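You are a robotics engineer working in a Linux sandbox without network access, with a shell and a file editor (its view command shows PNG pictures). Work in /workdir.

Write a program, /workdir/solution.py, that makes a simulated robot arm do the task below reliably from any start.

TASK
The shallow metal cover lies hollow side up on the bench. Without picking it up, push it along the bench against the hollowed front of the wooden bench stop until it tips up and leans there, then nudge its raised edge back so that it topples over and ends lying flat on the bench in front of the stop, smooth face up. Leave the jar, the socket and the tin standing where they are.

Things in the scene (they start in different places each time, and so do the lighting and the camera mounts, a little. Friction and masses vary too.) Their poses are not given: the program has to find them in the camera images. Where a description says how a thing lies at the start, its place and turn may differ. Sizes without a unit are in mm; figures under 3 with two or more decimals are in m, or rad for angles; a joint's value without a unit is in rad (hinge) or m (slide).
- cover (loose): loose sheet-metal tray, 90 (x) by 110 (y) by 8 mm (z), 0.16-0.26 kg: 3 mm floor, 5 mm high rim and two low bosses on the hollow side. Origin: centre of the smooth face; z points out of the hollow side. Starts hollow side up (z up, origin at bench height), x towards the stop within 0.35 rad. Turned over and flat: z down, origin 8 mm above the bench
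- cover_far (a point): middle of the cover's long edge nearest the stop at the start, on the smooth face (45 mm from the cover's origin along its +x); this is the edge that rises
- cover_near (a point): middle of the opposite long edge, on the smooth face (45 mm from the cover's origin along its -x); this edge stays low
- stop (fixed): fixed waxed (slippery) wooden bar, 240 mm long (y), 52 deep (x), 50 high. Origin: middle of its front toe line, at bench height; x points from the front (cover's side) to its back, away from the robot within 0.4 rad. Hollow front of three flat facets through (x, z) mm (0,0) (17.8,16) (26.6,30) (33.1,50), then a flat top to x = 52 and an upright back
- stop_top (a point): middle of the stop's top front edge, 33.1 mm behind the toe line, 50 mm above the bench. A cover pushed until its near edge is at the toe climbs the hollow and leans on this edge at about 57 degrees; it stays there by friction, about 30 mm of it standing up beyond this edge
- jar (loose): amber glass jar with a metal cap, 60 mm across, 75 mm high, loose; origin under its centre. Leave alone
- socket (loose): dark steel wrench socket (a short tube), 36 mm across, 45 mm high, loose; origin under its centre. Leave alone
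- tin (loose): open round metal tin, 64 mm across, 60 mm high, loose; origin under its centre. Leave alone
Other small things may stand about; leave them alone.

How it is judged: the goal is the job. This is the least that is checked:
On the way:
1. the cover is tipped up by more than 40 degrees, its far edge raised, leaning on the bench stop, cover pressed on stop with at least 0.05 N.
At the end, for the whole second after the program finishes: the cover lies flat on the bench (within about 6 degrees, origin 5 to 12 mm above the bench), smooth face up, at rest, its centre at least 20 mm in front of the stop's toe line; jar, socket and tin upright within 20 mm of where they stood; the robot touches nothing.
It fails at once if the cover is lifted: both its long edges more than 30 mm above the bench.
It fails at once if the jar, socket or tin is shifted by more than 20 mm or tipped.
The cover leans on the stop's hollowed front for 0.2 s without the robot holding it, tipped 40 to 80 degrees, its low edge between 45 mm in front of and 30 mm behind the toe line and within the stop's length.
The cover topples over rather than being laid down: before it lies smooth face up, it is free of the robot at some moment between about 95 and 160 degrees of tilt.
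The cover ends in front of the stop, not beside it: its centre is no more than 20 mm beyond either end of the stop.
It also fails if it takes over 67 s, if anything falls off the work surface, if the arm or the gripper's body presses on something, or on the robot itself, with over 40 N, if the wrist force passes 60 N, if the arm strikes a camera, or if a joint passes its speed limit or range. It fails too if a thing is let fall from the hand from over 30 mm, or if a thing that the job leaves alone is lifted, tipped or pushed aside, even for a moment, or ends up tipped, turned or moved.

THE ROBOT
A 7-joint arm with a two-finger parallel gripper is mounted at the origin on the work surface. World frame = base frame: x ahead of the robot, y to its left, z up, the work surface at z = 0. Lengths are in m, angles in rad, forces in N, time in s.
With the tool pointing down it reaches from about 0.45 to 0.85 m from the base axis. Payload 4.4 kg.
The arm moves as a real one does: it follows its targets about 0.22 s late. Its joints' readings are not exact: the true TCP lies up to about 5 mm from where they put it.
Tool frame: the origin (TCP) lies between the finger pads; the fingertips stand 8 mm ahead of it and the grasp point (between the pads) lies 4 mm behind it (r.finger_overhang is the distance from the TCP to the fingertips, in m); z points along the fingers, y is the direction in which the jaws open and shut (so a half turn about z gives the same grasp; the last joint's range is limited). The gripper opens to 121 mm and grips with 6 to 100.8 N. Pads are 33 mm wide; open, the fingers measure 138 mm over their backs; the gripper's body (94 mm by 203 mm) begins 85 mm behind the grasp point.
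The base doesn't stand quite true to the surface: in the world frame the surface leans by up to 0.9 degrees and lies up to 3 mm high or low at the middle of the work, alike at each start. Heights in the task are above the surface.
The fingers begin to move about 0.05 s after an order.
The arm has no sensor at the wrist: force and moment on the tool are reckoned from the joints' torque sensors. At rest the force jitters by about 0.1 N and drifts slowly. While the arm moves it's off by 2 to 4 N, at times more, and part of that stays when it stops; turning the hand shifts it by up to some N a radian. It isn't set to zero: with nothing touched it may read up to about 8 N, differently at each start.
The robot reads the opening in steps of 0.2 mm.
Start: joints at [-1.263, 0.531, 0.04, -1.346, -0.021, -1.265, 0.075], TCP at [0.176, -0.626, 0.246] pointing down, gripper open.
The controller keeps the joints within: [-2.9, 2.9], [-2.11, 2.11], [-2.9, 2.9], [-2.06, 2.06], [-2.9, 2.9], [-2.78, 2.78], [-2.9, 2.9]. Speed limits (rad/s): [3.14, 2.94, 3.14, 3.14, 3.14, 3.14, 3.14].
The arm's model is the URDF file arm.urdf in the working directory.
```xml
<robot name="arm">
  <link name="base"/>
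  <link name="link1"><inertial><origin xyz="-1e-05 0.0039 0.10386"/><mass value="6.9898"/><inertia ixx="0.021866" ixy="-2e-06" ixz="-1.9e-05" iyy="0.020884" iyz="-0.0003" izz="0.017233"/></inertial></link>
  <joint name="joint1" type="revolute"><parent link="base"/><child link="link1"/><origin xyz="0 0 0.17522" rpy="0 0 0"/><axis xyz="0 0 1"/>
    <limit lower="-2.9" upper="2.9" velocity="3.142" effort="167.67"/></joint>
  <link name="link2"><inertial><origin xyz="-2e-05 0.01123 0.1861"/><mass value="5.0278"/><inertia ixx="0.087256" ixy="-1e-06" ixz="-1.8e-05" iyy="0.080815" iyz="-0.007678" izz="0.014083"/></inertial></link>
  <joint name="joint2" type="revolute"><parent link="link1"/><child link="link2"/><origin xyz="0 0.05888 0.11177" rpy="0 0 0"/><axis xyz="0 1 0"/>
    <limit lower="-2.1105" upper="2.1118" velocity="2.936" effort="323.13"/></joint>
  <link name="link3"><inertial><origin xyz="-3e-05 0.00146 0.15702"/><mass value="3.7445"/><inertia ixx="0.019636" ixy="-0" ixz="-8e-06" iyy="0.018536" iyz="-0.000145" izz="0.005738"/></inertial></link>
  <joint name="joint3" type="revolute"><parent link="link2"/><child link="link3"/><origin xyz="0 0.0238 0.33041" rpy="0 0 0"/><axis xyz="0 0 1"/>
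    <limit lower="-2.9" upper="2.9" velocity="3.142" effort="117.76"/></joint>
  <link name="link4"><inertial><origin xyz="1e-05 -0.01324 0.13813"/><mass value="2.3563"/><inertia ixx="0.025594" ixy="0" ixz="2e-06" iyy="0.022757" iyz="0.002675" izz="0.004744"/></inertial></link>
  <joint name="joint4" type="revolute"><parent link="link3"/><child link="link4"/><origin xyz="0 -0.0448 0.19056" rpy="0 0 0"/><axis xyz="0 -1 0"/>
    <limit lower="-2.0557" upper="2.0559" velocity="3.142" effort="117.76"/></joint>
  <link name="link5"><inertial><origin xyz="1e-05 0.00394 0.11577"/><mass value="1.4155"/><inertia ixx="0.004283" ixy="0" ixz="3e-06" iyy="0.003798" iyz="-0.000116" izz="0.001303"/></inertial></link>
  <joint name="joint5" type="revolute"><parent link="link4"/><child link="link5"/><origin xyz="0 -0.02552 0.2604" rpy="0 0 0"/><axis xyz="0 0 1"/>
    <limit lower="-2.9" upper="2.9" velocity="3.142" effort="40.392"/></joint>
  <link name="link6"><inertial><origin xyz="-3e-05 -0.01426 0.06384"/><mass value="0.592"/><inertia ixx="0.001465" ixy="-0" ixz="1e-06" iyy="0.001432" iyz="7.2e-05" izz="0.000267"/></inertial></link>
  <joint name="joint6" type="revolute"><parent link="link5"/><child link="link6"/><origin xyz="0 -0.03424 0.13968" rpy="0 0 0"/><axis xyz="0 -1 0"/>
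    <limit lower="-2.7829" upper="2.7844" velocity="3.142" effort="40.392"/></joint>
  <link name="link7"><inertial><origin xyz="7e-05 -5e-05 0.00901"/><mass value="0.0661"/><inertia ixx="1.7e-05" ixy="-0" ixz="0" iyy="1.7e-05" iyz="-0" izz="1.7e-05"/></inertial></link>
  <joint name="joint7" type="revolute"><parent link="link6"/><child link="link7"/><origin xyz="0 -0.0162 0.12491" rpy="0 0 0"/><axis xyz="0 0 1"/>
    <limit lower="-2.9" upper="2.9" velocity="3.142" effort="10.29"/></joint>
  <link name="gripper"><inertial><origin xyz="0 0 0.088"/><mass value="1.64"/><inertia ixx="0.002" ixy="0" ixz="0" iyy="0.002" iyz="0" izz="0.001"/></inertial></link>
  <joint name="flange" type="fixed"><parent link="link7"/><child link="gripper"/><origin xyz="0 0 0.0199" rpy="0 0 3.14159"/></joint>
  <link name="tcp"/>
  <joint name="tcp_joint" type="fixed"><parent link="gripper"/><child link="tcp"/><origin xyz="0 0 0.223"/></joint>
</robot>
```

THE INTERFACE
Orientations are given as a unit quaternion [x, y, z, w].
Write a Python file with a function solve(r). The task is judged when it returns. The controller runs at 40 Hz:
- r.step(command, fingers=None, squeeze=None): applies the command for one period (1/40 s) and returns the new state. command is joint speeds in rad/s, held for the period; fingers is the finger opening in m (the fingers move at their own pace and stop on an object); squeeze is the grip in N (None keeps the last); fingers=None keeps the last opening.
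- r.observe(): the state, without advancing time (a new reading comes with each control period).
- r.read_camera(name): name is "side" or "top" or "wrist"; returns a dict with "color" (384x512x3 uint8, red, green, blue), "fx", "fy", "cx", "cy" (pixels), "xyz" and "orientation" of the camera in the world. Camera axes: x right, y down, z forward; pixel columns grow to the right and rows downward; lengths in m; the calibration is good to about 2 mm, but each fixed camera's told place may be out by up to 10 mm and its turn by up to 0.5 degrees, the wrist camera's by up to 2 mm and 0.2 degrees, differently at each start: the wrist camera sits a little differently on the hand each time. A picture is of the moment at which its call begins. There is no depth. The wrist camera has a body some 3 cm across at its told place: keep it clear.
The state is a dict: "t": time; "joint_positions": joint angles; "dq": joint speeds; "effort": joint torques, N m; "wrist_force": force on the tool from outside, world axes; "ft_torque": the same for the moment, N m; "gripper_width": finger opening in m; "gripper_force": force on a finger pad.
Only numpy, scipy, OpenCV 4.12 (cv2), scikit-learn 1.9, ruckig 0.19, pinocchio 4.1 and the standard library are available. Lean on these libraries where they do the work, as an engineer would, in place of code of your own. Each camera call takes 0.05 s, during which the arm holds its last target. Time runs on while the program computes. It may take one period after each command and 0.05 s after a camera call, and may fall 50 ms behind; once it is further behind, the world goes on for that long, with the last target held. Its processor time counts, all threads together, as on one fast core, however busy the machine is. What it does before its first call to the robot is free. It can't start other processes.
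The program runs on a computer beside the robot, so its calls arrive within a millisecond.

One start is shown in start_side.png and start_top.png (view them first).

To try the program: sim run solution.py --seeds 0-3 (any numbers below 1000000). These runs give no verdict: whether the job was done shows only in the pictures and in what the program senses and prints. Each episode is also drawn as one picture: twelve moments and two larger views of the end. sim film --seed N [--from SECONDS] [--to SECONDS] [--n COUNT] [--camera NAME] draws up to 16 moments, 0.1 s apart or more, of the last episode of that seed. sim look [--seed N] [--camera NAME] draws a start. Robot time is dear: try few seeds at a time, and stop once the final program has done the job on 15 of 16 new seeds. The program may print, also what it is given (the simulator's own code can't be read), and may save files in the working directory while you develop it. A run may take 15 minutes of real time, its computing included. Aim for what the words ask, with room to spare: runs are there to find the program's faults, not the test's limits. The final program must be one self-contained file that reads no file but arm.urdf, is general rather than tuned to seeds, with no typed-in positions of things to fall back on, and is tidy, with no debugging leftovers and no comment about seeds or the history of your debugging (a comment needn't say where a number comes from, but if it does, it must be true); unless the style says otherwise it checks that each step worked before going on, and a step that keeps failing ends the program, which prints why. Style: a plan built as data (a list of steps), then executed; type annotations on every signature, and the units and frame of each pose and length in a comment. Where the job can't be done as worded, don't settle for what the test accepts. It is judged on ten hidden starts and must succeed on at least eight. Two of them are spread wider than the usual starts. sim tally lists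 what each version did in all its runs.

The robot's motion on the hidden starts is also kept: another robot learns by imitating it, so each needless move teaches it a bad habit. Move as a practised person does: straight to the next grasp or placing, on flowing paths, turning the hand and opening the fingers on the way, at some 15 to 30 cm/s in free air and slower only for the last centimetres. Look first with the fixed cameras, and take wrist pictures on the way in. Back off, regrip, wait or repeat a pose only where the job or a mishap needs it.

View /workdir/start_side.png

View /workdir/start_top.png

```bash
cd /workdir; ls -la; sim --help; sim run --help; sim film --help; sim look --help; nproc; python3 -c "import mujoco" ; python3 -c "import matplotlib"; python3 --version; pip list 2>/dev/null
```

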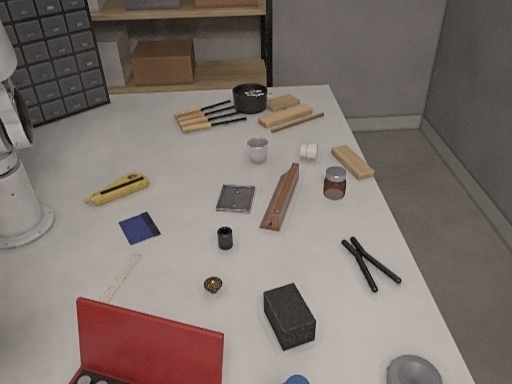

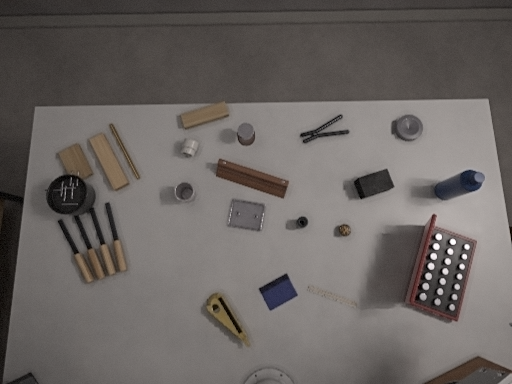

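```text
total 516
drwxr-xr-x  3 agent agent   4096 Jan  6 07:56 .
drwxr-xr-x 23 root  root    4096 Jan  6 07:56 ..
-rw-r--r--  1 agent agent   3484 Jan  1  1970 arm.urdf
drwxr-xr-x  2 agent agent   4096 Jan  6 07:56 pics
-rw-r--r--  1 agent agent 263934 Jan  1  1970 start_side.png
-rw-r--r--  1 agent agent 245197 Jan  1  1970 start_top.png
usage: sim [-h] {run,look,film,tally} ...

positional arguments:
  {run,look,film,tally}

options:
  -h, --help            show this help message and exit
usage: sim run [-h] [--seeds SEEDS] [--film] program

positional arguments:
  program

options:
  -h, --help     show this help message and exit
  --seeds SEEDS
  --film
usage: sim film [-h] [--seed SEED] [--from START] [--to STOP] [--n N]
                [--camera CAMERA]

options:
  -h, --help       show this help message and exit
  --seed SEED
  --from START
  --to STOP
  --n N
  --camera CAMERA
usage: sim look [-h] [--seed SEED] [--camera CAMERA]

options:
  -h, --help       show this help message and exit
  --seed SEED
  --camera CAMERA
4
Python 3.13.15
Traceback (most recent call last):
  File "<string>", line 1, in <module>
    import matplotlib
ModuleNotFoundError: No module named 'matplotlib'
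```

View /workdir/pics/look_1.png

View /workdir/pics/look_2.png

View /workdir/pics/look_3.png

View /workdir/pics/look_4.png

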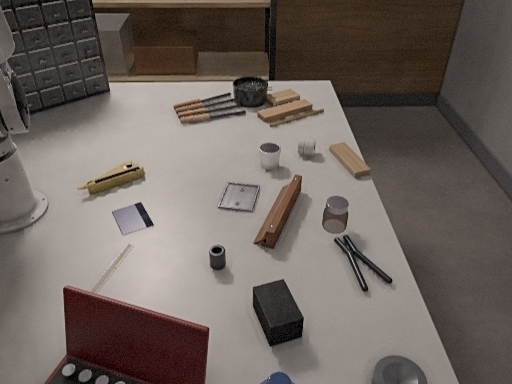

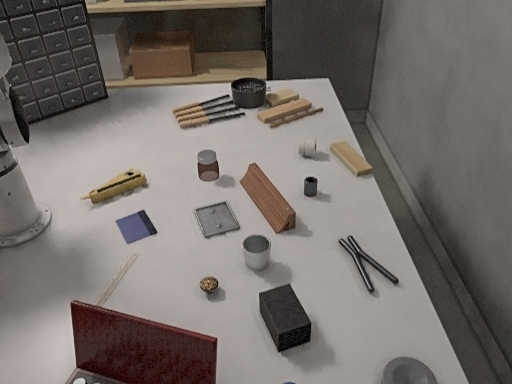

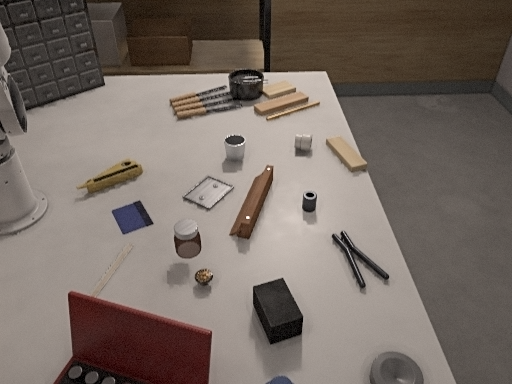

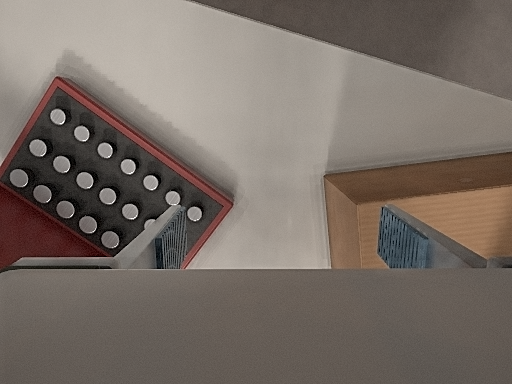

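```bash
mkdir -p /workdir/dev/data; cd /workdir; cat > dev/grab.py <<'E'
import pickle, os, time
def solve(r):
    d={n:r.read_camera(n) for n in ("top","side","wrist")}
    d["state"]=r.observe()
    k=len(os.listdir("dev/data"))
    pickle.dump(d,open(f"dev/data/s{time.time_ns()}.pkl","wb"))
    for n in ("top","side","wrist"):
        print(n,{k:v for k,v in d[n].items() if k!="color"})
    print(d["state"], r.finger_overhang, [a for a in dir(r) if not a.startswith("_")])
E
time sim run dev/grab.py --seeds 0-1; ls dev/data pics
```

```text
seed 0: ran (1.45 s)
  peaks (forces smoothed over 0.04 s; joint_speed as a share of its limit): {'wrist_N': 0.03, 'joint_speed': 0.0}
  printed:
    top {'fx': 360.08519120143364, 'fy': 360.08519120143364, 'cx': 260.3402292567475, 'cy': 186.0370705337006, 'xyz': array([ 0.39806373, -0.00475703,  1.18062006]), 'orientation': array([-0.69273716,  0.71390998, -0.06823547,  0.07610307])}
    side {'fx': 450.6213286180914, 'fy': 450.6213286180914, 'cx': 261.5552816960545, 'cy': 185.05881659535854, 'xyz': array([ 0.57977604, -0.91887349,  0.71969757]), 'orientation': array([ 0.88849061, -0.02156643,  0.01286051, -0.4582073 ])}
    wrist {'fx': 350.2363429611552, 'fy': 350.2363429611552, 'cx': 256.50990604313307, 'cy': 189.62532434340287, 'xyz': array([ 0.20898519, -0.69077202,  0.44991128]), 'orientation': array([-0.13588167,  0.98452793,  0.10959264, -0.01517849])}
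    {'t': 0.15, 'joint_positions': array([-1.26269855,  0.53120552,  0.04036601, -1.34648979, -0.02127079,
           -1.26501718,  0.07540168]), 'dq': array([-1.62451547e-03, -8.39670188e-04,  3.31390884e-05, -1.57589975e-03,
            7.12194081e-04, -2.59842941e-04,  8.01343250e-04]), 'effort': array([ -2.50483937, -53.18117202,  -4.09912538,  20.1829508 ,
            -2.10193118,   0.90720938,   0.17242757]), 'wrist_force': array([ 2.41099955,  3.43810735, -5.66302613]), 'ft_torque': array([ 0.57981692, -0.15244724,  0.17178563]), 'gripper_force': 0.0, 'gripper_width': 0.12112} 0.008 ['MotionError', 'finger_overhang', 'observe', 'read_camera', 'step']
seed 1: ran (1.45 s)
  peaks (forces smoothed over 0.04 s; joint_speed as a share of its limit): {'wrist_N': 0.03, 'joint_speed': 0.0}
  printed:
    top {'fx': 360.08519120143364, 'fy': 360.08519120143364, 'cx': 260.3402292567475, 'cy': 186.0370705337006, 'xyz': array([0.37562581, 0.00711664, 1.19866173]), 'orientation': array([-0.68788075,  0.71795874, -0.06820786,  0.08187189])}
    side {'fx': 450.6213286180914, 'fy': 450.6213286180914, 'cx': 261.5552816960545, 'cy': 185.05881659535854, 'xyz': array([ 0.57946701, -0.90513453,  0.73475761]), 'orientation': array([ 0.89139052, -0.03806131,  0.00489381, -0.45160859])}
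    wrist {'fx': 350.2363429611552, 'fy': 350.2363429611552, 'cx': 256.50990604313307, 'cy': 189.62532434340287, 'xyz': array([ 0.20898372, -0.69077234,  0.44990892]), 'orientation': array([-0.13588167,  0.98452793,  0.10959264, -0.01517849])}
    {'t': 0.15, 'joint_positions': array([-1.26269674,  0.53120206,  0.04036559, -1.34649096, -0.02127112,
           -1.26501982,  0.07540361]), 'dq': array([-8.71554805e-04, -7.41935046e-05,  4.68570373e-04,  9.56999284e-04,
           -8.06870090e-04,  2.54859296e-03,  5.13230643e-05]), 'effort': array([ 4.15600773e-01, -5.11635213e+01, -2.09063154e+00,  1.64165491e+01,
           -8.94204572e-01, -4.96182847e-01,  1.44597806e-02]), 'wrist_force': array([ 0.19063142, -4.16646827, -1.4631683 ]), 'ft_torque': array([ 0.01556026, -0.00063155,  0.01092331]), 'gripper_force': 0.0, 'gripper_width': 0.12112} 0.008 ['MotionError', 'finger_overhang', 'observe', 'read_camera', 'step']
2 run
dev/data:
s1799222600076637613.pkl
s1799222600491624895.pkl

pics:
look_1.png
look_2.png
look_3.png
look_4.png

real	0m5.169s
user	0m0.047s
sys	0m0.007s
```

```bash
cd /workdir; cat > dev/k.py <<'E'
import pinocchio as pin, numpy as np, pickle, glob, cv2
from scipy.spatial.transform import Rotation as Ro
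np.set_printoptions(precision=4,suppress=True)
m=pin.buildModelFromUrdf("arm.urdf"); d=m.createData(); f=m.getFrameId("tcp")
for p in sorted(glob.glob("dev/data/*.pkl")):
    D=pickle.load(open(p,"rb"))
    pin.framesForwardKinematics(m,d,D["state"]["joint_positions"]); T=d.oMf[f]
    print(T)
    c=D["wrist"]; C=pin.SE3(Ro.from_quat(c["orientation"]).as_matrix(),c["xyz"])
    print(T.inverse()*C)
ims=[cv2.resize(pickle.load(open(p,"rb"))["top"]["color"][130:260,170:340,::-1],None,fx=4,fy=4,interpolation=cv2.INTER_CUBIC) for p in sorted(glob.glob("dev/data/*.pkl"))]
ims2=[cv2.resize(pickle.load(open(p,"rb"))["side"]["color"][140:270,170:340,::-1],None,fx=4,fy=4,interpolation=cv2.INTER_CUBIC) for p in sorted(glob.glob("dev/data/*.pkl"))]
cv2.imwrite("dev/v.png",np.vstack([np.hstack(ims),np.hstack(ims2)]))
E
python3 dev/k.py; sim film --seed 0 --n 2; ls pics
```

View /workdir/dev/v.png

```text
  R =
    0.270513    -0.962716 -8.40647e-05
   -0.962716    -0.270513   0.00071207
-0.000708262 -0.000111693           -1
  p =   0.17575 -0.625444  0.246208

  R =
 0.000387252    -0.975674    -0.219228
           1  0.000330478  0.000295641
-0.000215999    -0.219228     0.975674
  p =   0.071739 -0.0143465  -0.203752

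  R =
    0.270512    -0.962717  -8.4807e-05
   -0.962716    -0.270512  0.000712181
 -0.00070857 -0.000111009           -1
  p =   0.17575 -0.625442   0.24621

  R =
 0.000387604    -0.975674    -0.219228
           1  0.000330972  0.000295051
-0.000215315    -0.219228     0.975674
  p =  0.0717403 -0.0143441  -0.203748

picture: /workdir/pics/part_0_0.png
look_1.png
look_2.png
look_3.png
look_4.png
part_0_0.png
```

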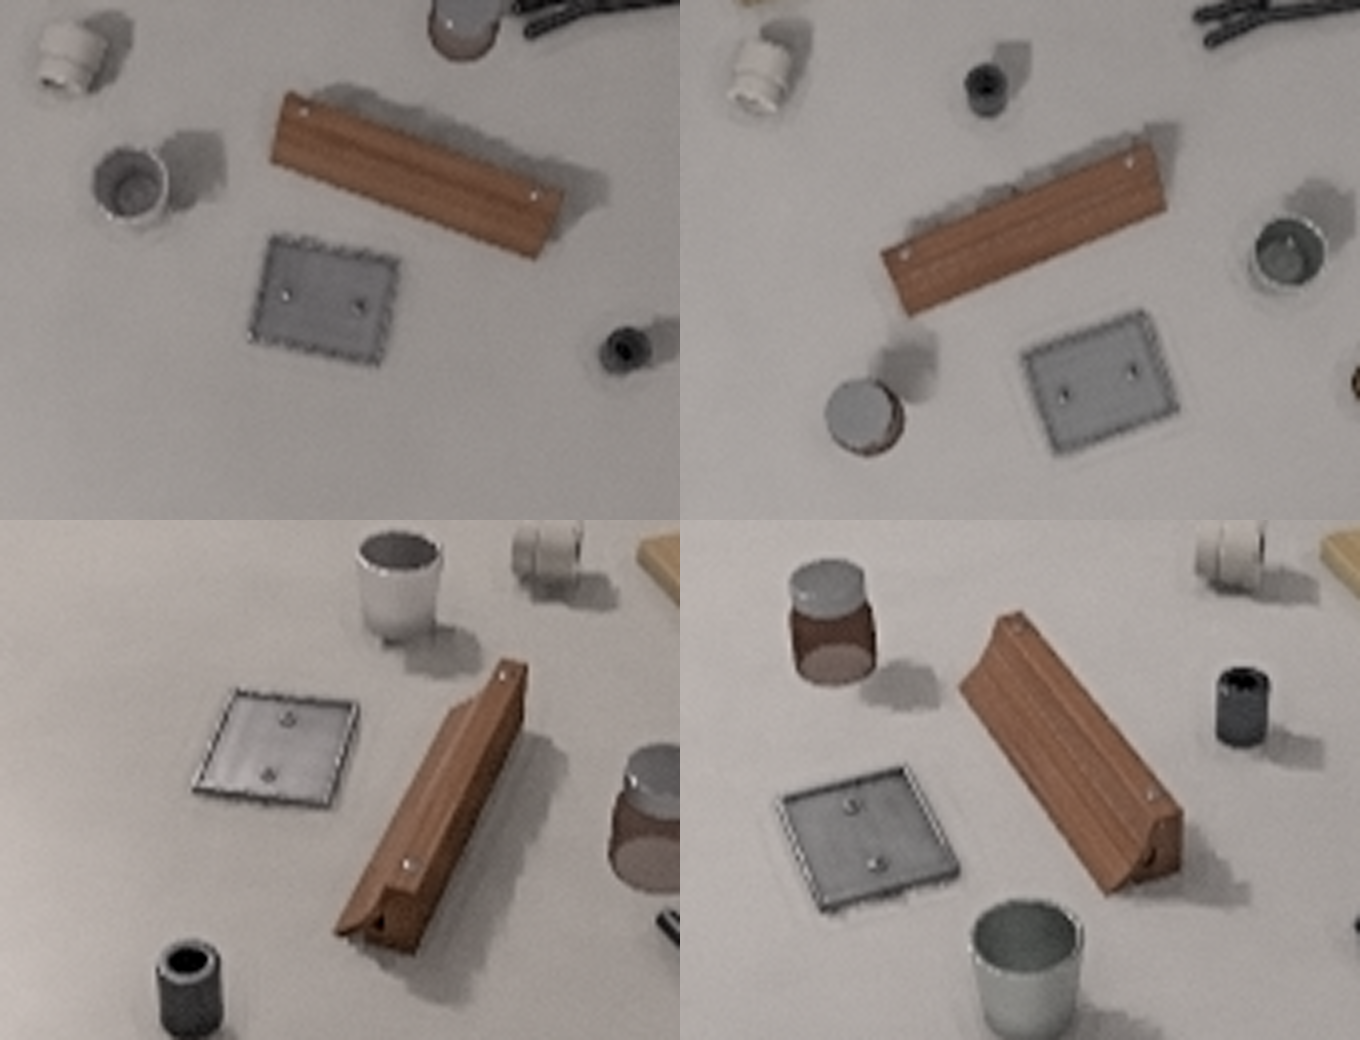

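```bash
cd /workdir; mkdir -p dev/look; for s in $(seq 0 39); do p=$(sim look --seed $s --camera top | awk '{print $2}'); mv $p dev/look/top_$s.png; done
cat > dev/k2.py <<'E'
import cv2,numpy as np
ims=[cv2.resize(cv2.imread(f"dev/look/top_{s}.png")[120:290,170:350],None,fx=1.3,fy=1.3,interpolation=cv2.INTER_CUBIC) for s in range(40)]
cv2.imwrite("dev/v.png",np.vstack([np.hstack(ims[i*8:i*8+8]) for i in range(5)]))
import pinocchio as pin
from scipy.optimize import minimize
m=pin.buildModelFromUrdf("arm.urdf"); d=m.createData(); f=m.getFrameId("tcp")
def fk(q): pin.framesForwardKinematics(m,d,q); return d.oMf[f].copy()
for tilt in (0,5,10):
  for lim3 in (0.01,0.5):
    b=[(-2,2),(-2,2),(-lim3,lim3),(-2.0,0),(-1,1),(-2.7,0),(-2,2)]
    r=minimize(lambda q:fk(q).translation[0],[0,.4,0,-1.9,0,-.8,0],bounds=b,constraints={"type":"eq","fun":lambda q:np.r_[fk(q).translation[1:]-[0,.01],fk(q).rotation[:2,2]-[-np.sin(np.radians(tilt)),0],fk(q).rotation[1,0]]})
    print(tilt,r.fun,r.x.round(2))
E
python3 dev/k2.py
```

View /workdir/dev/v.png

View /workdir/pics/part_0_0.png

```text
0 0.500087910813029 [ 0.08  0.59 -0.01 -2.    0.01 -0.55  0.07]
0 0.4467451506198927 [ 0.43  0.69 -0.5  -2.    0.58 -0.59 -0.47]
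5 0.4678159824010707 [ 0.08  0.6  -0.01 -2.    0.02 -0.63  0.06]
5 0.41734927856612897 [ 0.43  0.7  -0.5  -2.    0.53 -0.67 -0.42]
10 0.4363530687964375 [ 0.08  0.6  -0.01 -2.    0.03 -0.71  0.05]
10 0.388085023395479 [ 0.43  0.71 -0.5  -2.    0.49 -0.74 -0.39]
```

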